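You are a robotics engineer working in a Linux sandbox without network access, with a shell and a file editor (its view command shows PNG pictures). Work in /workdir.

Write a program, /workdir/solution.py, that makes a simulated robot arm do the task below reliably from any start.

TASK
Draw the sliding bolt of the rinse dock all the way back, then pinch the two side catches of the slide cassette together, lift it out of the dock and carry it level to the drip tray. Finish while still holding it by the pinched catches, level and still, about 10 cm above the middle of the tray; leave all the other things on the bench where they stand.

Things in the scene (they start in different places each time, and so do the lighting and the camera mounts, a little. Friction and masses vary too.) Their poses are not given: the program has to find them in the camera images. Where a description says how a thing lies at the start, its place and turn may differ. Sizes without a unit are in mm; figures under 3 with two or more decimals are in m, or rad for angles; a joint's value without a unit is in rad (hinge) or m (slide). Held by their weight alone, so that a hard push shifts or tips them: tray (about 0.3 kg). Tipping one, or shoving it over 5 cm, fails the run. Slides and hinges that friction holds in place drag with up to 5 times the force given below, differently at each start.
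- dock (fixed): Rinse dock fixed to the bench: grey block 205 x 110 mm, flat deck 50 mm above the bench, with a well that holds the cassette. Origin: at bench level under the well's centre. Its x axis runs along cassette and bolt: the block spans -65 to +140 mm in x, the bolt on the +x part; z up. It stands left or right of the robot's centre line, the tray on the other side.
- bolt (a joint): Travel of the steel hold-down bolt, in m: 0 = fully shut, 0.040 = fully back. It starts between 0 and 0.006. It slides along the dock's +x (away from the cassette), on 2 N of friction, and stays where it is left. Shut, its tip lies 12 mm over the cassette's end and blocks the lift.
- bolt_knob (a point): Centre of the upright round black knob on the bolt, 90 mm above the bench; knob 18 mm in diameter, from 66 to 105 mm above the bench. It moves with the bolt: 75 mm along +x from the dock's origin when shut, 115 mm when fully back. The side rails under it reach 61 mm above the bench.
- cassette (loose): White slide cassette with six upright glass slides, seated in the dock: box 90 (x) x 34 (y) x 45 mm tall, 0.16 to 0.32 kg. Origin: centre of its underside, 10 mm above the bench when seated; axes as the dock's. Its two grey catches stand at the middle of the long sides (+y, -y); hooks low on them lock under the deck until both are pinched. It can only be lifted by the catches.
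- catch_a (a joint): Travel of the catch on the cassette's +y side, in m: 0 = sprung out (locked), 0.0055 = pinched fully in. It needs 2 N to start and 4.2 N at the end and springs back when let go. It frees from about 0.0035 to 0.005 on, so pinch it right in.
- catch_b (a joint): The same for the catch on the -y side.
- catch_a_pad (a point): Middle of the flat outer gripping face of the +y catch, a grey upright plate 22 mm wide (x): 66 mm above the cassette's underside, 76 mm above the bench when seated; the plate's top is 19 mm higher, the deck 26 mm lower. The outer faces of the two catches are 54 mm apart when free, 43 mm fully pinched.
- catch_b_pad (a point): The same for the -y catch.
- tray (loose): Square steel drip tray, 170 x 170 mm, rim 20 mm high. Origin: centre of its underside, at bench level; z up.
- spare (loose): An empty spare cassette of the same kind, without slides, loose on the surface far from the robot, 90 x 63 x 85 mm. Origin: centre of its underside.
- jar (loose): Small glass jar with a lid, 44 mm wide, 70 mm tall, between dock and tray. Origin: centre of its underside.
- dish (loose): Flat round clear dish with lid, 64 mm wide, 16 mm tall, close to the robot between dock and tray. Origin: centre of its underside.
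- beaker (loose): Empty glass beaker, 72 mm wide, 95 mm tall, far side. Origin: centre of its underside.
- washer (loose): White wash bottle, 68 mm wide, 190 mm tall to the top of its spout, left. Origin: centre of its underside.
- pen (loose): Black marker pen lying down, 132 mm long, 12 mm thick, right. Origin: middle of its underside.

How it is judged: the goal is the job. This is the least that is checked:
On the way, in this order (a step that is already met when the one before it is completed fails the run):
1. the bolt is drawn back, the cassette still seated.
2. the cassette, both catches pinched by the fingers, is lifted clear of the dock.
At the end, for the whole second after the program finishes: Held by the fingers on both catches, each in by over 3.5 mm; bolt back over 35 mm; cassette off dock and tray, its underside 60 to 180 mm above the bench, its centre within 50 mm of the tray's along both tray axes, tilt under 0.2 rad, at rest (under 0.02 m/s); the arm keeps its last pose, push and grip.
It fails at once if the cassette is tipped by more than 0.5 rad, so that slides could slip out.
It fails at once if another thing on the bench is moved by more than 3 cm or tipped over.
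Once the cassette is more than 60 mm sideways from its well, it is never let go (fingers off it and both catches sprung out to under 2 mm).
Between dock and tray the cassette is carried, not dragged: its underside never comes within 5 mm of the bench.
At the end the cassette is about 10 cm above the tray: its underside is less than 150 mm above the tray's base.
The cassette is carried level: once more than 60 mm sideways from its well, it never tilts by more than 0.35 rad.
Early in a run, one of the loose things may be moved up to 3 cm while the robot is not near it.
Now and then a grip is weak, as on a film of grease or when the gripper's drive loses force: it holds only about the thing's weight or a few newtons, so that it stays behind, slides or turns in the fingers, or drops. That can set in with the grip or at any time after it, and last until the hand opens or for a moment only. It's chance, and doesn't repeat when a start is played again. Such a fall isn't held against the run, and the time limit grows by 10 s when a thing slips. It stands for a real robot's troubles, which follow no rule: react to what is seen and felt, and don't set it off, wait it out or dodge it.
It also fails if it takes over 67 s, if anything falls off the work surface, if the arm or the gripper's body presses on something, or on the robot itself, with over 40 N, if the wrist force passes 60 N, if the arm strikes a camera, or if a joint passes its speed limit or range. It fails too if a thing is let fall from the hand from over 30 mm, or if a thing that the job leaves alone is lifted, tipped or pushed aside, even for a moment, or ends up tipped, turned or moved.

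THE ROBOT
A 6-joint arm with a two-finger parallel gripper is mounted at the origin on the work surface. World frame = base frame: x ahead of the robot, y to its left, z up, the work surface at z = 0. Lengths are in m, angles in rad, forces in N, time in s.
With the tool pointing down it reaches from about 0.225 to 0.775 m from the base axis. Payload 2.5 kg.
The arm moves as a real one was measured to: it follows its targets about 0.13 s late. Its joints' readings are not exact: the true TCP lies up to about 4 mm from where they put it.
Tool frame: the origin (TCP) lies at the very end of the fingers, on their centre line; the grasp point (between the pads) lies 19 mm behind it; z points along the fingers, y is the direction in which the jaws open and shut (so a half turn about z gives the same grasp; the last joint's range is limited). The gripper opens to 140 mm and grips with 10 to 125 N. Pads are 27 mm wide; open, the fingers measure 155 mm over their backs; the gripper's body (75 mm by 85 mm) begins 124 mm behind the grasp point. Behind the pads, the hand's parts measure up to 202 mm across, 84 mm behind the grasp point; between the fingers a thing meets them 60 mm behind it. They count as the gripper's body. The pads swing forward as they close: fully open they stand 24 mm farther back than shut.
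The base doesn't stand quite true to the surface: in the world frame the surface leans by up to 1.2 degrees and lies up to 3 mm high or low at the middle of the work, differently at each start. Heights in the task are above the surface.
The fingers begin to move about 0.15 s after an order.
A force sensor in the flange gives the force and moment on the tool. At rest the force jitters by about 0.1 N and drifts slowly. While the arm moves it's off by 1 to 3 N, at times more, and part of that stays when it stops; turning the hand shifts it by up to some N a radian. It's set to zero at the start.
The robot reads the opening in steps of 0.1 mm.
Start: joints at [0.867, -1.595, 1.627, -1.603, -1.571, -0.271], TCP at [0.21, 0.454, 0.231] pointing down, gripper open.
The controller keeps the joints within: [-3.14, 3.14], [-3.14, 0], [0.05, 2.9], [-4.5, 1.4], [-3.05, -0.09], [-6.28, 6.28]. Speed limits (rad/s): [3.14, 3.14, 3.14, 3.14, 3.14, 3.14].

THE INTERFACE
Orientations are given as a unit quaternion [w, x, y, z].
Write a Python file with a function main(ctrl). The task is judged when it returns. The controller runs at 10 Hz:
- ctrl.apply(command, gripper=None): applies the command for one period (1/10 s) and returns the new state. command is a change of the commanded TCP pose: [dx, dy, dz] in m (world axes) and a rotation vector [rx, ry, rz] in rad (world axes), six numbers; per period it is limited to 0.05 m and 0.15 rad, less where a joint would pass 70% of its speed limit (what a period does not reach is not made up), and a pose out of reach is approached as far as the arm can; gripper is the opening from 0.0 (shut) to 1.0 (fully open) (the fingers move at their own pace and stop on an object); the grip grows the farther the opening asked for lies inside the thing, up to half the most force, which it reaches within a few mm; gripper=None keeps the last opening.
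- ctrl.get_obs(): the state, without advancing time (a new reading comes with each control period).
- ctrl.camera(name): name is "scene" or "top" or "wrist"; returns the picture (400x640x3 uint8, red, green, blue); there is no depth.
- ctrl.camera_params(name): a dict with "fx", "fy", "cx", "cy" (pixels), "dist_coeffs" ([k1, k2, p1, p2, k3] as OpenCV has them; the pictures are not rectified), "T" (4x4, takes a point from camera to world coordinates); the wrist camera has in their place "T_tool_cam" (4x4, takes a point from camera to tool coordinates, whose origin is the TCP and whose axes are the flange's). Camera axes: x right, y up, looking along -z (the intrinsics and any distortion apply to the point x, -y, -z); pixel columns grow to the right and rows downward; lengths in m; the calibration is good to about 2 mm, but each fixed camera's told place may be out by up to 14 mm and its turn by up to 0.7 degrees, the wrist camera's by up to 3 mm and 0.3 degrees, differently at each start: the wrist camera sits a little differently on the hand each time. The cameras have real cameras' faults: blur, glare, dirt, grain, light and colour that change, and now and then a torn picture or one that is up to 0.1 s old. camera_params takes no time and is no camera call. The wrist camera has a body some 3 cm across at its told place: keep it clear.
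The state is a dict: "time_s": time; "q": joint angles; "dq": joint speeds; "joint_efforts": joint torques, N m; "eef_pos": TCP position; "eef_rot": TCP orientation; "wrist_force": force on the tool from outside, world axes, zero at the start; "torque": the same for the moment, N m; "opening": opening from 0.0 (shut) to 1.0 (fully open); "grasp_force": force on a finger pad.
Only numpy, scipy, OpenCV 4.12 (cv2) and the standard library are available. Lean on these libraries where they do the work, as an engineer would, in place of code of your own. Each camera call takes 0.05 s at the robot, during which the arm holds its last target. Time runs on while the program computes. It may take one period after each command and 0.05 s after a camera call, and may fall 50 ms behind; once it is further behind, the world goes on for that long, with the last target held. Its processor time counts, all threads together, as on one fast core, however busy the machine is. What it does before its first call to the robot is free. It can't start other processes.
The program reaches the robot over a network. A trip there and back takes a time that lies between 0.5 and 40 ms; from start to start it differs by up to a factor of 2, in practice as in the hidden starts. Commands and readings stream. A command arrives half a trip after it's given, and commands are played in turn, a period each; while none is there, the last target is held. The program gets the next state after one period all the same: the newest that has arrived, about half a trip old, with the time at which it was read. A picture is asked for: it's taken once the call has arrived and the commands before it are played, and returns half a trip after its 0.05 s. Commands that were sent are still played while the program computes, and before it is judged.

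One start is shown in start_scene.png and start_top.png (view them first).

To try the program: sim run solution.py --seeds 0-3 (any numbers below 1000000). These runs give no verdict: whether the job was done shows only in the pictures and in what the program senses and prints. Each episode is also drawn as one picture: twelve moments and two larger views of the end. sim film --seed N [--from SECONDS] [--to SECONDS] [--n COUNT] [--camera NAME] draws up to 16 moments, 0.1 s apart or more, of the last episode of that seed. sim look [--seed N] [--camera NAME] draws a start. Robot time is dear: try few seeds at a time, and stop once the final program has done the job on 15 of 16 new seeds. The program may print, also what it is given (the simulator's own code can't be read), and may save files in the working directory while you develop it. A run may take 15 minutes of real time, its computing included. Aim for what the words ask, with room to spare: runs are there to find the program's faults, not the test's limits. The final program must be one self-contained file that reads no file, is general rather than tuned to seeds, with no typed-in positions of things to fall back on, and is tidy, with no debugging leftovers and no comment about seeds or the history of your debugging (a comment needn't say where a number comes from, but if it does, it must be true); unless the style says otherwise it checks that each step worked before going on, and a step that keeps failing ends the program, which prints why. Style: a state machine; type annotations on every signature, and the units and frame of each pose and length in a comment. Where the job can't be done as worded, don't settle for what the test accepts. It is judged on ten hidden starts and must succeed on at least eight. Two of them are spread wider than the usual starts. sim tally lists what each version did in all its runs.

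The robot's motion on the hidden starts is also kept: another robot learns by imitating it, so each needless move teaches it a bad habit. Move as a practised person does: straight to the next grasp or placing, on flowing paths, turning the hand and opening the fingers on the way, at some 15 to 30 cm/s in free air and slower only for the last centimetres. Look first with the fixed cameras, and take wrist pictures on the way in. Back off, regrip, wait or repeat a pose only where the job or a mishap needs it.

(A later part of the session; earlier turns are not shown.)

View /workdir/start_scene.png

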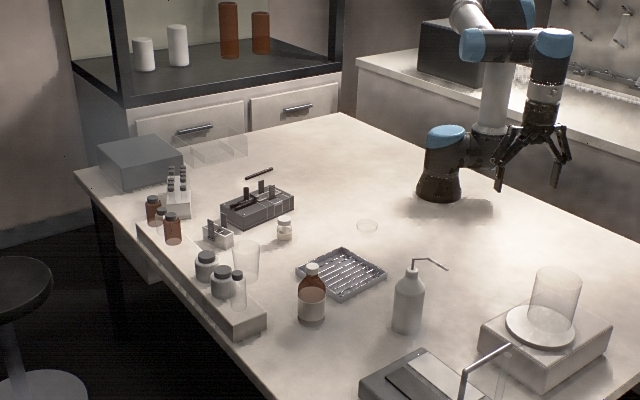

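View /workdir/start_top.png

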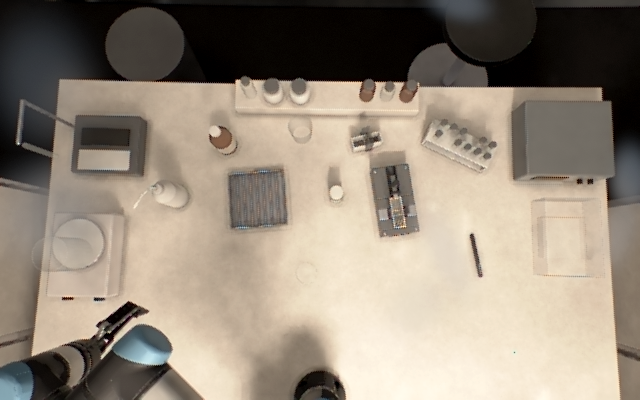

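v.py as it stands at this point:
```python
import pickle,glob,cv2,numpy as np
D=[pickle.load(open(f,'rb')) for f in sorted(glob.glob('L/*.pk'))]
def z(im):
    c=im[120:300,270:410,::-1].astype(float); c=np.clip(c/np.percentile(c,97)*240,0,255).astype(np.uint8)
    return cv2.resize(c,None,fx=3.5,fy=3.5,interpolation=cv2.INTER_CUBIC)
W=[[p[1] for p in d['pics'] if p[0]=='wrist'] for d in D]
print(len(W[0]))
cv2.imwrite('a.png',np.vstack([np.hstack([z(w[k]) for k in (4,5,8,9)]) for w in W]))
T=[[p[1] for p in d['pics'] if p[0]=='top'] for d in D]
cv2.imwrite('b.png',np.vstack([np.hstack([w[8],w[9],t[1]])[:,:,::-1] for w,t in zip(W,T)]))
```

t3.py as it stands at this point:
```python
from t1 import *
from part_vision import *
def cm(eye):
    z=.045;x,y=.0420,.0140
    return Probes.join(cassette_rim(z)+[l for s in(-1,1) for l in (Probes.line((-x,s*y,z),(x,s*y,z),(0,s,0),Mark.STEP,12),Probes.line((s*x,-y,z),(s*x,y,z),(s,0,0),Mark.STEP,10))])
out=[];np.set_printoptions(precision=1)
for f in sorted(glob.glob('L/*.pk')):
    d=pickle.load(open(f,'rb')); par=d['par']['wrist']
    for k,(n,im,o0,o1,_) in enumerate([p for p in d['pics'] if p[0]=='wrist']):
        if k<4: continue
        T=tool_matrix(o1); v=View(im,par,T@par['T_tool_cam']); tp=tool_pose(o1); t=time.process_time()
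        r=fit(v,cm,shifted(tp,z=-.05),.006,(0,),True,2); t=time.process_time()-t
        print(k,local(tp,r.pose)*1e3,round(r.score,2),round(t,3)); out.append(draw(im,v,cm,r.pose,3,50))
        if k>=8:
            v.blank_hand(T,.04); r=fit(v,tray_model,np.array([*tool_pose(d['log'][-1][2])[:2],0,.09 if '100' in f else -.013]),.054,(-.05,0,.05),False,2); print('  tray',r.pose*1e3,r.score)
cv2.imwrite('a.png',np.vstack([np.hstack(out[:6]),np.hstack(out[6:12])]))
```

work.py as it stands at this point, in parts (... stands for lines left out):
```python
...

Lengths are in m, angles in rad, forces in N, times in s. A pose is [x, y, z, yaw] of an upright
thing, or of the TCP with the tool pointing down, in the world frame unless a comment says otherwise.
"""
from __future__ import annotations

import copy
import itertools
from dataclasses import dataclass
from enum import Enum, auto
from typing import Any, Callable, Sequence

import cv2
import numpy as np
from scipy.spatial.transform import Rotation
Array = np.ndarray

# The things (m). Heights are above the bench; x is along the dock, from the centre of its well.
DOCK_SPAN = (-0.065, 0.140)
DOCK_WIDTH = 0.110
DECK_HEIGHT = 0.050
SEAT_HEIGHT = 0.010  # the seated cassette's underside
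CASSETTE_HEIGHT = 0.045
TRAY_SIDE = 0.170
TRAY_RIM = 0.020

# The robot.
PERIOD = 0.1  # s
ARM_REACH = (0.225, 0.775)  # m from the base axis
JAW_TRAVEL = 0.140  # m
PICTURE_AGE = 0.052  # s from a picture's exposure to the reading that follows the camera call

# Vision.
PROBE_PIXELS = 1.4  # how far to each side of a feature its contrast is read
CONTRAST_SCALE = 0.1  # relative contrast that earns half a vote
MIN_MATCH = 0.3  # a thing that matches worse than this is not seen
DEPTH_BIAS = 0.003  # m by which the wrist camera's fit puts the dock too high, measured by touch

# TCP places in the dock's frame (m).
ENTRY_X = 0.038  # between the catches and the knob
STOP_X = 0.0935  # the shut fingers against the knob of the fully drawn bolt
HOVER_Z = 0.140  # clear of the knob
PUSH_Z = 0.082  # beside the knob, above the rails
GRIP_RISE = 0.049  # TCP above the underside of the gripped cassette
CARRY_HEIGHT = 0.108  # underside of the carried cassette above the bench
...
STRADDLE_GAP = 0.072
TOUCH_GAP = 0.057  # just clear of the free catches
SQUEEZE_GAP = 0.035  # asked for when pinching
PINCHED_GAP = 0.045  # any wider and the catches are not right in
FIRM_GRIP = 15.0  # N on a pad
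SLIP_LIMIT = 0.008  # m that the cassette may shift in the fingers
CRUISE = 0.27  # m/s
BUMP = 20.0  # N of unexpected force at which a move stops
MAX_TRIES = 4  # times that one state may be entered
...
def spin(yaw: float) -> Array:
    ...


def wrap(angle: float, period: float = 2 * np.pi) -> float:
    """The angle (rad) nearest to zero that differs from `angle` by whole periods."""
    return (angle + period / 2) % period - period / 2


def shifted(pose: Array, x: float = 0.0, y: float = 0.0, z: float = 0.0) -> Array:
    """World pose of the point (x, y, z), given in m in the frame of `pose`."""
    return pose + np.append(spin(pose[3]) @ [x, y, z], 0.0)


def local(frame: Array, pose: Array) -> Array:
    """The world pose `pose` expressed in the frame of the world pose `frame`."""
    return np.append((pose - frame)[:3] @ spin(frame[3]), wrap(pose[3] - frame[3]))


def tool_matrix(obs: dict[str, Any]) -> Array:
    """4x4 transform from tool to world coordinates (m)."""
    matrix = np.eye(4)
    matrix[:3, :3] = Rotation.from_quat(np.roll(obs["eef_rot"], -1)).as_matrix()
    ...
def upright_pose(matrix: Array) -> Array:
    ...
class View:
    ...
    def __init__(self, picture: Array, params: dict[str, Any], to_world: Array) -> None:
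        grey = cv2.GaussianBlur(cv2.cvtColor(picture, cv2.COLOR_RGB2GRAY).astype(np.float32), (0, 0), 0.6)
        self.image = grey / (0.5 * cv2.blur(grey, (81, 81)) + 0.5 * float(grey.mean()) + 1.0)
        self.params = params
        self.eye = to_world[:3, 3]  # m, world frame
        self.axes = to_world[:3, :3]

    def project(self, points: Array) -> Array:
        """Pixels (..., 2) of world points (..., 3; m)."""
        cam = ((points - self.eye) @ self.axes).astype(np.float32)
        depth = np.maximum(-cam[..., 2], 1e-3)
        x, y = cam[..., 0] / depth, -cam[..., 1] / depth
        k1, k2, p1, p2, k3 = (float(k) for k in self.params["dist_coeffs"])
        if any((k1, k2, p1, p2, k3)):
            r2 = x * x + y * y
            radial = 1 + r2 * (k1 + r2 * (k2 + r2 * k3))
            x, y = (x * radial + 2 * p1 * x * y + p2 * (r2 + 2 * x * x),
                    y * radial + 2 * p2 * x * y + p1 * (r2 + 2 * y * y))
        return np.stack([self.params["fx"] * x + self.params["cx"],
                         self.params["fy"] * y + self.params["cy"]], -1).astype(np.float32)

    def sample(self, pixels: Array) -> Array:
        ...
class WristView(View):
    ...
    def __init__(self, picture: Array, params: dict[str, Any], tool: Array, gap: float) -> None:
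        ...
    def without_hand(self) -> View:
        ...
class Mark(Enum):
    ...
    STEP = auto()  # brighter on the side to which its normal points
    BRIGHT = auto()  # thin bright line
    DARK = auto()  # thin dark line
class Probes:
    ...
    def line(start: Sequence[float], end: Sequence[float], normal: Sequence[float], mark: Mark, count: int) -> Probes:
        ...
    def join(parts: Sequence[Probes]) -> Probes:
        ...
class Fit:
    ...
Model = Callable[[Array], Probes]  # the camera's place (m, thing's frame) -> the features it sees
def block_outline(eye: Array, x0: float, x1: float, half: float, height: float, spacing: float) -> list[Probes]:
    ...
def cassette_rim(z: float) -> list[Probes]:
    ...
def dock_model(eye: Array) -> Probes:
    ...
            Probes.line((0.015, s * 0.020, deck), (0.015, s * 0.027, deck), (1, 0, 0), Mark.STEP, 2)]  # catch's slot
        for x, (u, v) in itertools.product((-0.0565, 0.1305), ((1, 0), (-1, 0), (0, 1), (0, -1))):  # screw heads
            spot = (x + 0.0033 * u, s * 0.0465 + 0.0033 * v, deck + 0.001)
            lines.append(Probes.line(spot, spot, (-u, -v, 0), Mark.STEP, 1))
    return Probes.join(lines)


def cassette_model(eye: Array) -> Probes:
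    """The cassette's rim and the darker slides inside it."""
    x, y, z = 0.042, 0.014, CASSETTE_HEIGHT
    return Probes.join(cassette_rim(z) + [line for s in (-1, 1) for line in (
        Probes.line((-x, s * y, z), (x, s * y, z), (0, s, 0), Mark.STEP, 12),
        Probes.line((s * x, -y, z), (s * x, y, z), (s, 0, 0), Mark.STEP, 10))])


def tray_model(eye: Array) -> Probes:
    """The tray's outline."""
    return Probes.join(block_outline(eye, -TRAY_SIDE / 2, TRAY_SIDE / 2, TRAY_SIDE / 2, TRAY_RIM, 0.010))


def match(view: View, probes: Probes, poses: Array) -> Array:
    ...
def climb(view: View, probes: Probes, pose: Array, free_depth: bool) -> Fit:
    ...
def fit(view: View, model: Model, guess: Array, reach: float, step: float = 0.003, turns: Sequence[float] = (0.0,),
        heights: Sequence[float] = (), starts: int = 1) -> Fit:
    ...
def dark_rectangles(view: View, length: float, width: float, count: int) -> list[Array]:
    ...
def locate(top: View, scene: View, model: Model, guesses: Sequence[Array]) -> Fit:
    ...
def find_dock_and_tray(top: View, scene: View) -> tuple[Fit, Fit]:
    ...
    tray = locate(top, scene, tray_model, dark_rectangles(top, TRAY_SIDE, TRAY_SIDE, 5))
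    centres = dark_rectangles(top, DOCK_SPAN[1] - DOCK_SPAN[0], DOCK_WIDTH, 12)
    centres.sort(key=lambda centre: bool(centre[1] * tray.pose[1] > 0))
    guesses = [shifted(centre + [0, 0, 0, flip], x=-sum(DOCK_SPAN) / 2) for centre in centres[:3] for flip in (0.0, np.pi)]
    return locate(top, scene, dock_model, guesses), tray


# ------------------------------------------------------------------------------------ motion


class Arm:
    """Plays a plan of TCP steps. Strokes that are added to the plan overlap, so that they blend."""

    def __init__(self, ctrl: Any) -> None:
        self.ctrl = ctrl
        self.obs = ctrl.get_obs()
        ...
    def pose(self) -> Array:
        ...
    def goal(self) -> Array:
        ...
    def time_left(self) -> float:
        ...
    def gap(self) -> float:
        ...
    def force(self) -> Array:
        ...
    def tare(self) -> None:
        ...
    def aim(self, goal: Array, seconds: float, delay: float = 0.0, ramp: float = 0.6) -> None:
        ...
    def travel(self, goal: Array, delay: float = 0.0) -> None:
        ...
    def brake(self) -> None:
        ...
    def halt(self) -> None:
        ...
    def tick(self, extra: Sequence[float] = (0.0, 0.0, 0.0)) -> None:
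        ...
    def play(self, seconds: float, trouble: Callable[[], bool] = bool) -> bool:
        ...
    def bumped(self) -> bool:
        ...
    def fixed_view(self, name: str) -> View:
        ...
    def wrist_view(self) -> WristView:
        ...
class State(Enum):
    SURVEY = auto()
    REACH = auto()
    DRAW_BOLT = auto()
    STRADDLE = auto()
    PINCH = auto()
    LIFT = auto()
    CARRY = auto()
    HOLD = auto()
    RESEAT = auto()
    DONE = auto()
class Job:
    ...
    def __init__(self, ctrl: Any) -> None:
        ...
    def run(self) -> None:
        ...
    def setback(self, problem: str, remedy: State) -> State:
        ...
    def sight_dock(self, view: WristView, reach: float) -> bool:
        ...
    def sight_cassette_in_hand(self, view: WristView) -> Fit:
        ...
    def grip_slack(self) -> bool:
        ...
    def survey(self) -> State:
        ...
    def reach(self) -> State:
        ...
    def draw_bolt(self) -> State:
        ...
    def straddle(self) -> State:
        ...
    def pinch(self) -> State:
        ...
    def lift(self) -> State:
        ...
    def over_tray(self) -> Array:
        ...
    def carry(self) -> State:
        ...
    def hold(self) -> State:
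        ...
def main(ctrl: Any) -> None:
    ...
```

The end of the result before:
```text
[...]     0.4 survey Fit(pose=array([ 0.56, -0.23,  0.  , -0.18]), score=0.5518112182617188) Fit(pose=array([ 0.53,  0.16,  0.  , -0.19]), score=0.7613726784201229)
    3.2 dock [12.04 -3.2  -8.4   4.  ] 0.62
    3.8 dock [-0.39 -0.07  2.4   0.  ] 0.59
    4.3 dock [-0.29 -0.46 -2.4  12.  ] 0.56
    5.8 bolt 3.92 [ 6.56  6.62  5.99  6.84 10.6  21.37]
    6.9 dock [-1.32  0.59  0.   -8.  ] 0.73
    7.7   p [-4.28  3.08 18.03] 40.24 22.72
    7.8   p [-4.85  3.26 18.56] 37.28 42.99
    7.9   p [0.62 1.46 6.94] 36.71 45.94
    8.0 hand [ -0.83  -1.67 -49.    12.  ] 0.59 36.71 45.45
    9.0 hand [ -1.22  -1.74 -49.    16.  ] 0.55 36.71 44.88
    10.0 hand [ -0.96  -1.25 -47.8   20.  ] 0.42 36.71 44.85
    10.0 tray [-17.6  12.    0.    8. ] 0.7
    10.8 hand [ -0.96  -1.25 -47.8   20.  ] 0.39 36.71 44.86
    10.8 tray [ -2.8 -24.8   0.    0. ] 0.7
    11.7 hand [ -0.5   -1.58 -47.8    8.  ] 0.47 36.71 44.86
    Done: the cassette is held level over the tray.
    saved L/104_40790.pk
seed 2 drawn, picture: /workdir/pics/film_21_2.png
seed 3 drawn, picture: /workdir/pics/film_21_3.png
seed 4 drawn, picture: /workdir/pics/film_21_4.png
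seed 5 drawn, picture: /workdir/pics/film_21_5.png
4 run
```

```bash
cd /workdir; cat > v.py <<'E'
import pickle,sys,cv2,numpy as np
np.set_printoptions(precision=1,suppress=True,linewidth=200)
def z(im):
    c=im[110:300,260:420,::-1].astype(float); c=np.clip(c/np.percentile(c,97)*240,0,255).astype(np.uint8)
    return cv2.resize(c,None,fx=2.5,fy=2.5,interpolation=cv2.INTER_CUBIC)
rows=[]
for f in sys.argv[1:]:
    d=pickle.load(open(f,'rb')); w=[p for p in d['pics'] if p[0]=='wrist']
    rows.append(np.hstack([z(p[1]) for p in w[-5:]]))
d=pickle.load(open(sys.argv[1],'rb'))
for c,g,o in d['log'][52:]: print(round(o['time_s'],2),c[:3]*1e3,o['eef_pos']*1e3,o['wrist_force'],(o['torque']*100),round(o['opening']*140,1),round(o['grasp_force'],1))
cv2.imwrite('a.png',np.vstack(rows))
E
python3 v.py L/105_41055.pk L/104_40790.pk
```

View /workdir/a.png

View /workdir/pics/film_21_4.png

```text
6.22 [0. 0. 0.] [537.2 279.2  57.8] [2.  4.7 1.1] [ 21.  -11.6  -4.3] 54.3 0.0
6.33 [0. 0. 0.] [537.2 279.2  58. ] [0.1 3.6 6.1] [12.4 35.6 -5.8] 50.6 2.7
6.42 [-0.   0.   0.2] [537.3 279.3  58.2] [-0.4  3.6  7.5] [13.8 51.  -4.9] 47.0 3.4
6.53 [-0.   0.   0.3] [537.3 279.3  58.4] [-0.6  4.1  9.1] [16.1 66.1 -7.2] 43.3 4.1
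6.62 [-0.   0.   0.3] [537.5 279.3  58.9] [-1.7  2.6 13. ] [-21.3  87.6  -4.3] 40.2 21.8
6.72 [-0.1 -0.   0.5] [537.7 279.4  59.5] [-2.9  2.7 16.3] [-32.2 129.2  -3.7] 37.3 42.6
6.83 [-0.1 -0.   0.6] [537.7 279.3  59.8] [2.7 4.3 7.3] [ 24.1 -30.4  -4.1] 36.7 45.8
7.01 [0.  0.  0.3] [537.2 279.2  60. ] [2.8 3.7 2. ] [ 14.1 -32.2  -1.8] 36.7 45.2
7.11 [0.  0.  1.4] [536.9 279.1  60. ] [ 1.8  3.5 -1. ] [ 10.6 -15.4  -2.7] 36.7 44.8
7.21 [0.  0.  2.3] [536.7 279.1  60.7] [ 2.1  4.  -2.2] [ 27.4 -12.3  -6. ] 36.7 44.7
7.31 [0. 0. 3.] [536.6 279.1  62.4] [ 2.9  4.5 -1.9] [ 27.9 -13.4  -3.9] 36.7 44.7
7.41 [0.  0.  5.3] [536.7 279.1  65.2] [ 1.4  4.7 -3.5] [ 33.  -11.7  -8.8] 36.6 44.7
7.51 [0. 0. 8.] [536.6 279.2  69.5] [ 1.1  5.  -3.2] [ 40.6 -13.4  -7.2] 36.6 44.7
7.61 [ 0.   0.  11.3] [536.7 279.1  76.2] [ 1.8  5.2 -3. ] [ 45.1 -17.7  -7.7] 36.6 44.7
7.71 [ 0.   0.  13.7] [536.7 279.1  85.8] [ 3.3  4.9 -2. ] [ 44.3 -18.5  -7.1] 36.6 44.7
7.81 [ 0.   0.  14.6] [536.7 279.2  98. ] [ 2.7  4.4 -3.3] [ 40.8 -15.9  -8.3] 36.6 44.7
7.99 [ 0.   0.  13.7] [537.  279.1 117.8] [ 1.4  5.7 -3.6] [15.7 -5.1 -4.7] 36.6 44.8
8.09 [-0.2 -1.3 11.3] [536.7 279.  127. ] [ 0.6  3.1 -3.8] [13.6 -3.6 -4.2] 36.6 44.8
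8.19 [-0.9 -6.3  7.7] [536.7 278.1 138.3] [ 1.7  4.1 -2.2] [28.2 -8.9 -4.6] 36.6 44.8
8.29 [ -1.7 -12.6   3.9] [536.1 273.9 147.5] [ 1.5  5.6 -1.3] [30.9 -5.4 -4.2] 36.6 44.8
8.39 [ -2.6 -18.8   0.8] [534.8 264.3 153.3] [ 0.4  6.5 -1.7] [33.5 -7.3 -3.5] 36.6 44.8
8.49 [ -3.2 -23.6   0. ] [532.8 248.7 155.9] [ 0.3  6.9 -2.1] [32.4 -5.6 -5.1] 36.6 44.8
8.59 [ -3.6 -26.2   0. ] [530.  227.8 156.7] [ 0.5  4.3 -2.9] [24.7 -3.9 -5.1] 36.6 44.8
8.69 [ -3.6 -26.6   0. ] [526.7 203.3 156.9] [ 2.2  4.8 -2.2] [17.5 -4.1 -4.2] 36.6 44.8
8.79 [ -3.6 -26.6   0. ] [523.3 177.2 157. ] [ 1.5  5.6 -2. ] [17.3 -2.4 -5.5] 36.6 44.8
8.89 [ -3.6 -26.6   0. ] [519.6 150.8 157. ] [ 2.2  5.9 -1.5] [15.4 -4.2 -5.7] 36.6 44.8
8.99 [ -3.6 -26.6   0. ] [516.  124.3 157. ] [ 1.4  5.5 -2.8] [17.  -3.4 -6.2] 36.6 44.8
9.09 [ -3.6 -26.6   0. ] [512.4  97.8 156.9] [ 1.4  3.9 -0.3] [14.1 -3.2 -5.1] 36.6 44.8
9.19 [ -3.6 -26.6   0. ] [508.8  71.2 157. ] [-0.   5.1 -1.9] [14.7 -3.6 -4.8] 36.6 44.8
9.29 [ -3.6 -26.6   0. ] [505.1  44.7 156.9] [ 2.7  4.7 -1.6] [13.9 -4.4 -4.3] 36.6 44.8
9.47 [ -3.5 -26.7   0. ] [499.8   7.6 156.9] [ 2.5  6.9 -0.7] [40.6 -6.2 -4.8] 36.6 44.8
9.57 [ -2.8 -27.1   0. ] [497.4 -11.  156.9] [ 1.7  5.  -0.5] [29.2 -7.  -5.1] 36.6 44.8
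9.68 [ -2.  -27.7   0. ] [494.8 -35.9 156.9] [ 1.5  4.2 -0.7] [18.1 -3.7 -4.9] 36.6 44.8
9.78 [ -1.1 -28.3   0. ] [492.6 -62.9 156.9] [ 1.1  4.4 -0.5] [16.9 -2.  -4.8] 36.6 44.8
9.88 [ -0.5 -28.7   0. ] [491.1 -90.7 156.9] [-0.3  3.2 -0.6] [12.  -0.  -4.4] 36.6 44.8
9.97 [ -0.2 -29.    0. ] [ 490.2 -119.1  156.9] [ 0.8  3.7 -0.6] [15.6 -4.8 -4.8] 36.6 44.8
10.07 [ -0.1 -28.7   0. ] [ 489.9 -147.9  156.9] [-0.1  4.  -2.1] [14.3 -4.8 -4.1] 36.6 44.8
10.18 [ -0.1 -25.8   0. ] [ 489.6 -176.5  156.9] [ 0.8  4.2 -1.4] [ 8.9 -5.  -4.4] 36.6 44.8
10.36 [  0.3 -20.9   0. ] [ 489.  -214.   156.7] [ 1.2  5.7 -3.6] [28.9 -2.6 -4.7] 36.6 44.8
10.46 [  1.4 -15.4   0. ] [ 489.3 -229.   156.9] [ 1.   4.2 -1.6] [10.7 -2.9 -4.3] 36.6 44.8
10.56 [ 2.  -9.2  0. ] [ 490.2 -245.2  156.9] [ 2.   3.2 -3.4] [ 0.7 -4.1 -4.4] 36.6 44.8
10.66 [ 1.5 -3.   0. ] [ 491.6 -257.1  156.8] [ 0.9  3.6 -2.2] [-3.2 -4.8 -5.9] 36.6 44.8
10.76 [ 0.3 -0.4  0. ] [ 493.1 -263.4  156.8] [ 0.5  3.5 -2.5] [ 2.9 -4.  -5.7] 36.6 44.8
10.86 [0. 0. 0.] [ 494.  -265.8  156.8] [ 1.1  4.4 -1.7] [ 7.2 -5.1 -4.3] 36.6 44.8
10.96 [0. 0. 0.] [ 494.3 -266.3  156.8] [ 1.2  5.2 -1.7] [12.4 -4.9 -6. ] 36.6 44.8
11.06 [0. 0. 0.] [ 494.3 -266.5  156.8] [ 1.1  5.3 -1.7] [14.3 -3.7 -4.7] 36.6 44.8
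11.24 [0. 0. 0.] [ 494.3 -266.5  156.8] [ 0.8  5.2 -1.8] [14.9 -2.6 -5.3] 36.6 44.8
```

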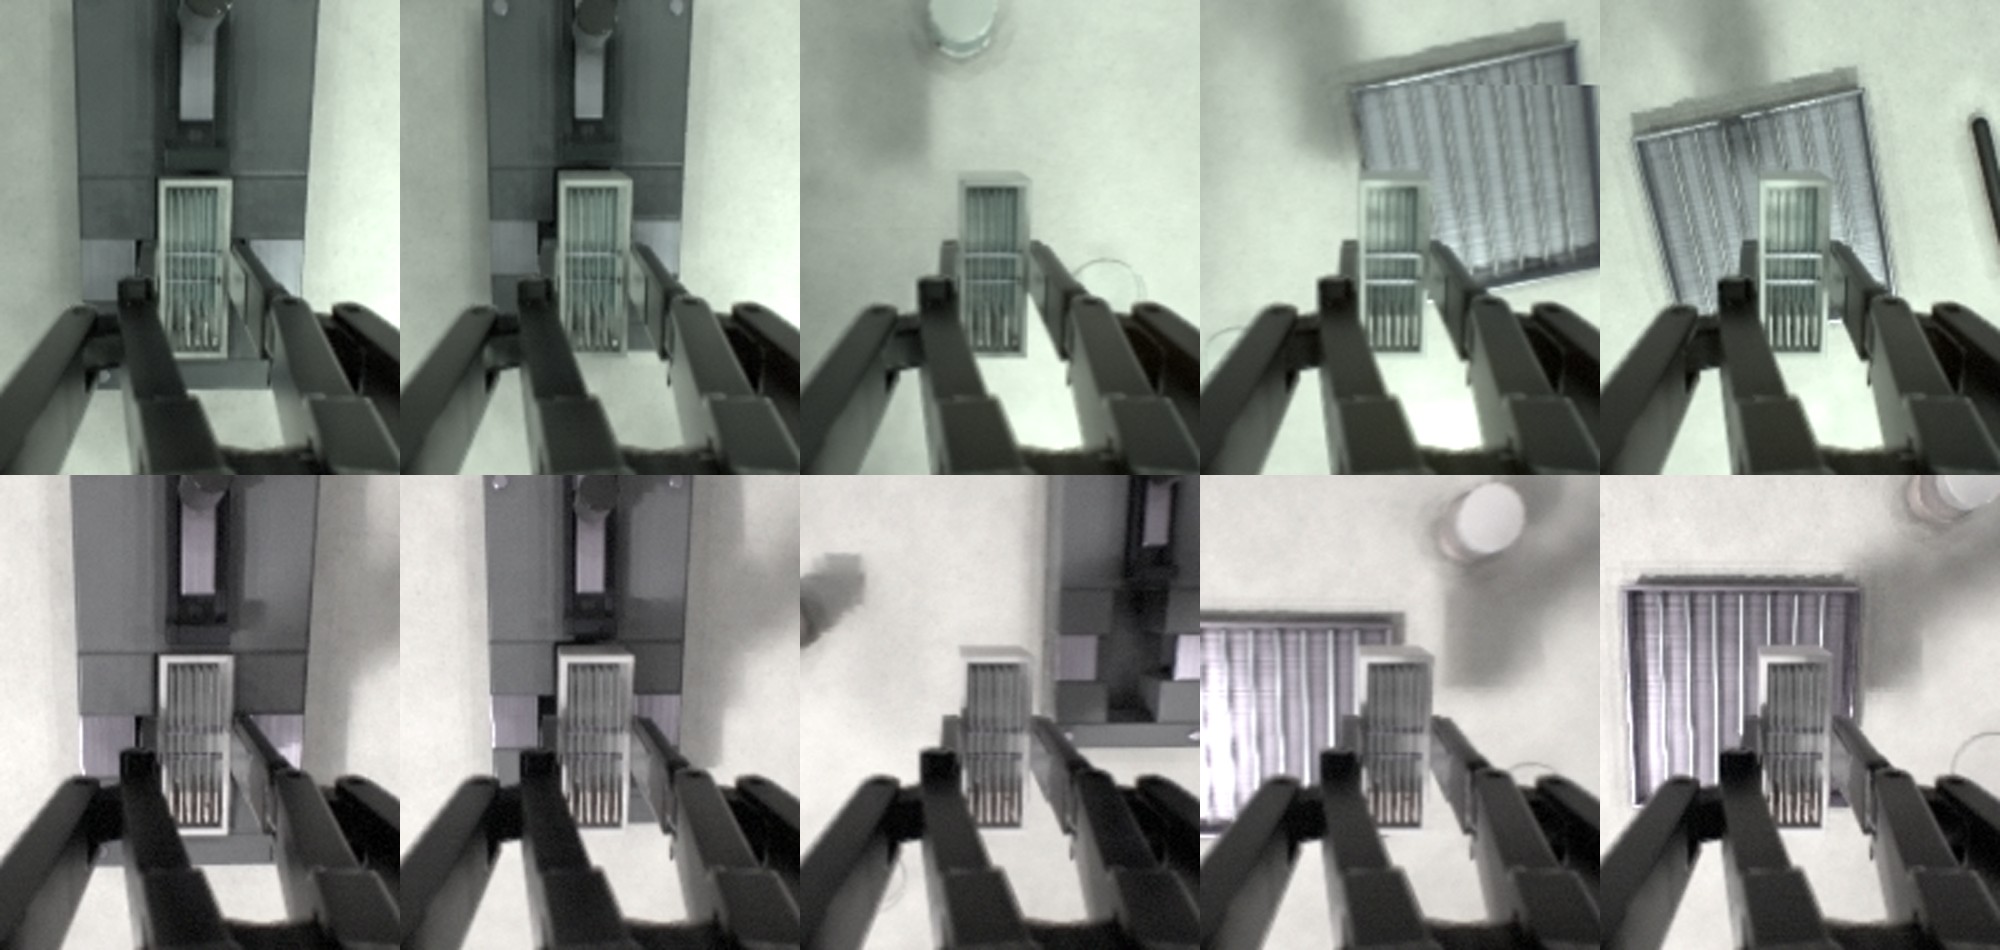

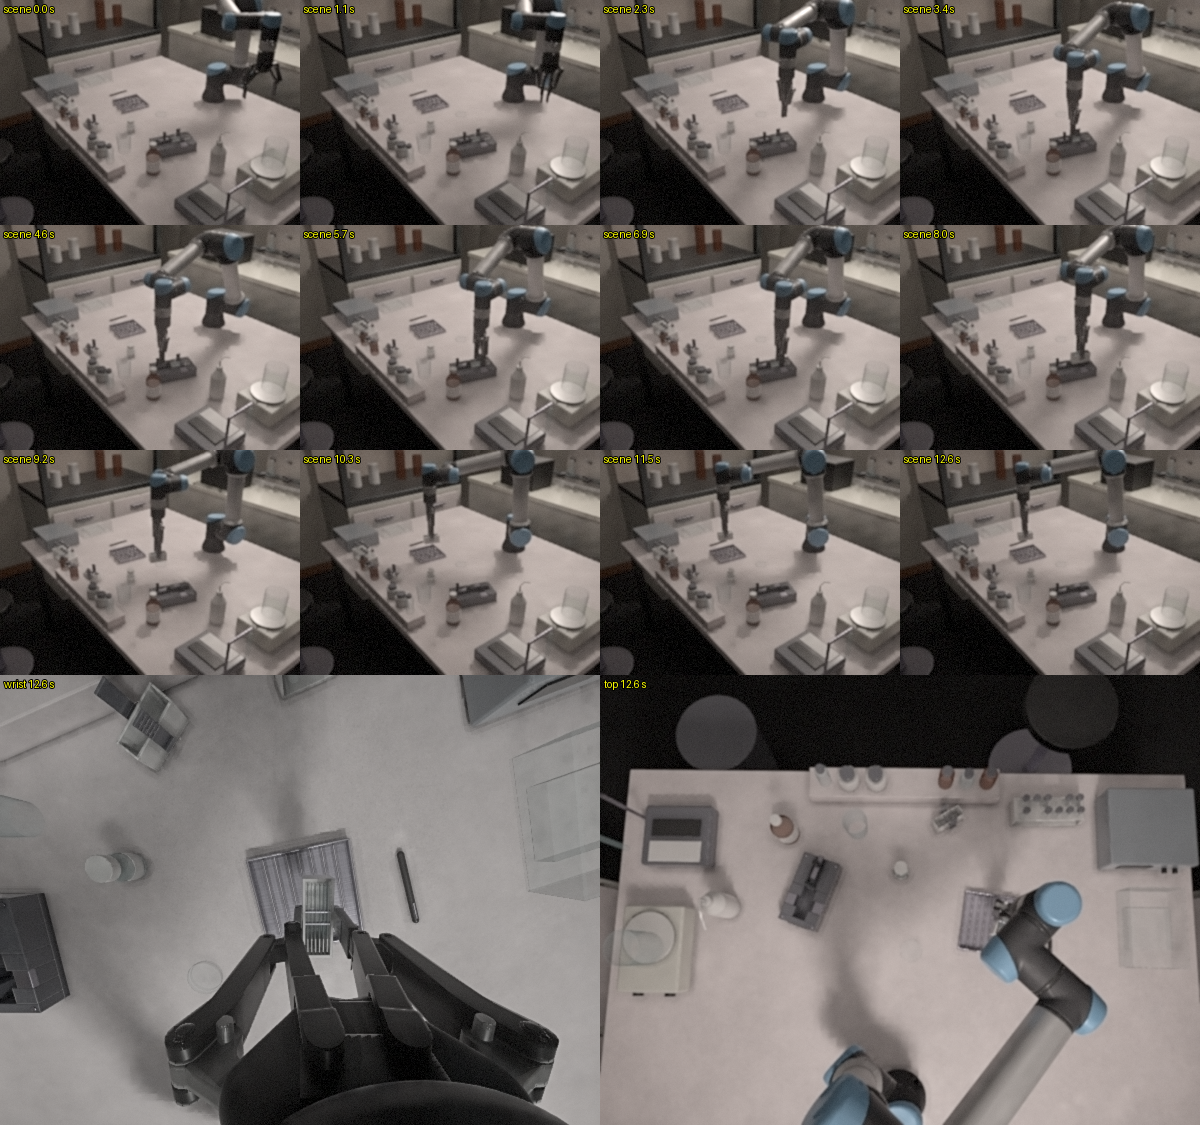

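```bash
cd /workdir; python3 - <<'E'
s=open('work.py').read()
a=s.index("def cassette_model"); b=s.index("def tray_model"); s=s[:a]+s[b:]
s=s.replace('''

# ------------------------------------------------------------------------------------ motion''','''

def rim_plan(view: View, pose: Array, pitch: float, margin: Sequence[float]) -> Array:
    """Fine detail, seen square-on, in the plane of the rim of a cassette at a world pose.

    `pitch` (rad) turns the plane about the cassette's y axis. The picture covers the rim and a
    `margin` (x, y; m) around it; its columns run along x, PLAN_CELL apart.
    """
    cells = np.round((np.add((CASSETTE_LENGTH / 2, CASSETTE_WIDTH / 2), margin)) / PLAN_CELL)
    x, y = np.meshgrid(*(np.arange(-n, n + 1) * PLAN_CELL for n in cells))
    points = np.dstack([x * np.cos(pitch), y, CASSETTE_HEIGHT - x * np.sin(pitch)]) @ spin(pose[3]).T + pose[:3]
    return np.nan_to_num(cv2.remap(view.detail, view.project(points), None, cv2.INTER_LINEAR))


def recognise(view: View, portrait: Array, guess: Array, reach: Sequence[float], heights: Sequence[float],
              turns: Sequence[float] = (0.0,), pitches: Sequence[float] = (0.0,)) -> Fit:
    """Find the cassette by its `portrait` within `reach` (x, y; m) of a guessed world pose.

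    `heights` (m) and `turns` (rad) are the offsets to try from the guess, `pitches` (rad) its tilts.
    """
    best = Fit(guess, -1.0)
    sight = (view.eye - shifted(guess, z=CASSETTE_HEIGHT)[:3]) / (view.eye[2] - guess[2] - CASSETTE_HEIGHT)
    for height, turn, pitch in itertools.product(heights, turns, pitches):
        pose = guess + [*(height * sight), turn]
        scores = cv2.matchTemplate(rim_plan(view, pose, pitch, reach), portrait, cv2.TM_CCOEFF_NORMED)
        _, score, _, peak = cv2.minMaxLoc(scores)
        if score > best.score:
            x, y = (peak - (np.array(scores.shape[::-1]) - 1) / 2) * PLAN_CELL
            best = Fit(shifted(pose, x * np.cos(pitch), y, -x * np.sin(pitch)), score, pitch)
    return best


# ------------------------------------------------------------------------------------ motion''')
s=s.replace("    pose: Array\n    score: float\n","    pose: Array\n    score: float\n    pitch: float = 0.0  # rad about the thing's y axis\n")
s=s.replace("CASSETTE_HEIGHT = 0.045","CASSETTE_LENGTH = 0.090\nCASSETTE_WIDTH = 0.034\nCASSETTE_HEIGHT = 0.045").replace("MIN_MATCH =","PLAN_CELL = 0.001  # m per pixel of the cassette's portrait\nMIN_MATCH =")
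s=s.replace('''    def project(self''','''    @functools.cached_property
    def detail(self) -> Array:
        """The picture without its shading, and with its highlights tamed."""
        fine = self.image / cv2.GaussianBlur(self.image, (0, 0), 3.0).clip(0.05) - 1
        return fine / (np.abs(fine) + 2 * CONTRAST_SCALE)

    def project(self''').replace("import itertools","import functools\nimport itertools")
open('work.py','w').write(s)
E
cat > t3.py <<'E'
from work import *
import pickle,glob,time
np.set_printoptions(precision=1,suppress=True)
out=[]
for f in sorted(glob.glob('L/*.pk')):
    d=pickle.load(open(f,'rb')); par=d['par']['wrist']; w=[p for p in d['pics'] if p[0]=='wrist'][-6:]; row=[]
    for k,(n,im,o0,o1,_) in enumerate(w):
        v=WristView(im,par,tool_matrix(o1),.04); g=shifted(v.hand,-.001,-.001,-.05)
        if k==0: por=rim_plan(v,g,0,(0,0))
        t=time.process_time()
        r=recognise(v,por,g,(.016,.004),np.arange(-.036,.007,.003)); t=time.process_time()-t
        r2=recognise(v,por,r.pose,(.004,.002),np.arange(-.012,.013,.003),pitches=np.arange(-.3,.31,.05))
        print(k,local(g,r.pose)*1e3,round(r.score,2),round(t,3),local(g,r2.pose)*1e3,round(r2.score,2),round(r2.pitch,2)); row.append(rim_plan(v,g,0,(0.005,0.005)))
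    out.append(np.hstack(row))
cv2.imwrite('a.png',cv2.resize((np.vstack(out)*160+128).clip(0,255).astype(np.uint8),None,fx=3,fy=3))
E
python3 t3.py
```

View /workdir/a.png

```text
0 [0. 0. 0. 0.] 1.0 0.048 [0. 0. 0. 0.] 1.0 -0.0
1 [-1.  -2.3 -3.   0. ] 0.75 0.013 [-1.  -2.3 -3.   0. ] 0.75 -0.0
2 [-1.  -2.3 -3.   0. ] 0.7 0.012 [ 0.  -2.3 -3.   0. ] 0.71 0.05
3 [ 0. -2.  0.  0.] 0.7 0.012 [ 0.  -2.3 -3.   0. ] 0.7 0.05
4 [ 0. -2.  0.  0.] 0.54 0.011 [ 1.  -1.7  3.   0. ] 0.55 -0.05
5 [-1.  -2.3 -3.   0. ] 0.57 0.012 [-0.9 -2.5 -6.1  0. ] 0.57 0.1
0 [0. 0. 0. 0.] 1.0 0.01 [0. 0. 0. 0.] 1.0 -0.0
1 [-1.   0.7 -3.   0. ] 0.8 0.012 [-1.   0.7 -3.   0. ] 0.8 -0.0
2 [-0.  1.  0.  0.] 0.76 0.011 [-0.  1.  0.  0.] 0.76 -0.0
3 [-0.  1.  0.  0.] 0.78 0.011 [-0.  1.  0.  0.] 0.78 -0.0
4 [-0.  1.  0.  0.] 0.59 0.011 [-0.  1.  0.  0.] 0.59 -0.0
5 [0. 1. 0. 0.] 0.68 0.011 [0. 1. 0. 0.] 0.68 -0.0
0 [0. 0. 0. 0.] 1.0 0.01 [0. 0. 0. 0.] 1.0 -0.0
1 [ 1.9 -1.5  6.   0. ] 0.68 0.012 [ 1.9 -1.5  6.   0. ] 0.68 -0.0
2 [ 1.9 -1.5  6.   0. ] 0.63 0.011 [ 1.9 -1.5  6.   0. ] 0.63 -0.0
3 [ 1.9 -1.5  6.   0. ] 0.48 0.011 [ 2.9 -1.2  9.   0. ] 0.49 -0.05
4 [ 1.9 -1.5  6.   0. ] 0.55 0.01 [ 2.9 -1.2  9.   0. ] 0.55 -0.05
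5 [ 1.9 -1.5  6.   0. ] 0.62 0.01 [ 2.9 -1.2  9.   0. ] 0.62 -0.0
0 [0. 0. 0. 0.] 1.0 0.01 [0. 0. 0. 0.] 1.0 -0.0
1 [ 1.  -1.7  3.   0. ] 0.77 0.011 [ 1.  -1.7  3.   0. ] 0.77 -0.0
2 [ 1.  -1.7  3.   0. ] 0.75 0.013 [ 1.  -1.7  3.   0. ] 0.75 -0.0
3 [ 1.9 -1.5  6.   0. ] 0.64 0.013 [ 1.9 -1.5  6.   0. ] 0.64 -0.0
4 [ 1.9 -1.5  6.   0. ] 0.7 0.011 [ 1.9 -1.5  6.   0. ] 0.7 -0.0
5 [ 1.9 -1.5  6.   0. ] 0.7 0.012 [ 2.9 -1.2  9.   0. ] 0.7 -0.05
0 [0. 0. 0. 0.] 1.0 0.01 [0. 0. 0. 0.] 1.0 -0.0
1 [ 2. -2.  0.  0.] 0.74 0.011 [ 2. -2.  0.  0.] 0.74 -0.0
2 [ 3.  -1.7  3.   0. ] 0.73 0.011 [ 3.  -1.7  3.   0. ] 0.73 -0.0
3 [ 3.  -1.7  3.   0. ] 0.57 0.012 [ 3.  -1.7  3.   0. ] 0.57 -0.0
4 [ 3.  -1.7  3.   0. ] 0.5 0.012 [ 3.  -1.7  3.   0. ] 0.5 -0.0
5 [ 3.  -1.7  3.   0. ] 0.65 0.012 [ 3.  -1.7  3.   0. ] 0.65 -0.0
0 [0. 0. 0. 0.] 1.0 0.01 [0. 0. 0. 0.] 1.0 -0.0
1 [ 1. -1.  0.  0.] 0.7 0.012 [ 0.1 -1.3 -3.   0. ] 0.71 0.05
2 [ 1. -1.  0.  0.] 0.63 0.012 [ 0.  -1.3 -3.   0. ] 0.64 0.05
3 [ 1.9 -1.5  6.   0. ] 0.42 0.014 [ 2.9 -1.2  9.   0. ] 0.43 -0.0
4 [ 1.  -1.7  3.   0. ] 0.56 0.013 [ 1.  -1.7  3.   0. ] 0.56 -0.0
5 [ 1.  -1.7  3.   0. ] 0.58 0.014 [ 1.9 -1.5  6.   0. ] 0.59 -0.05
```

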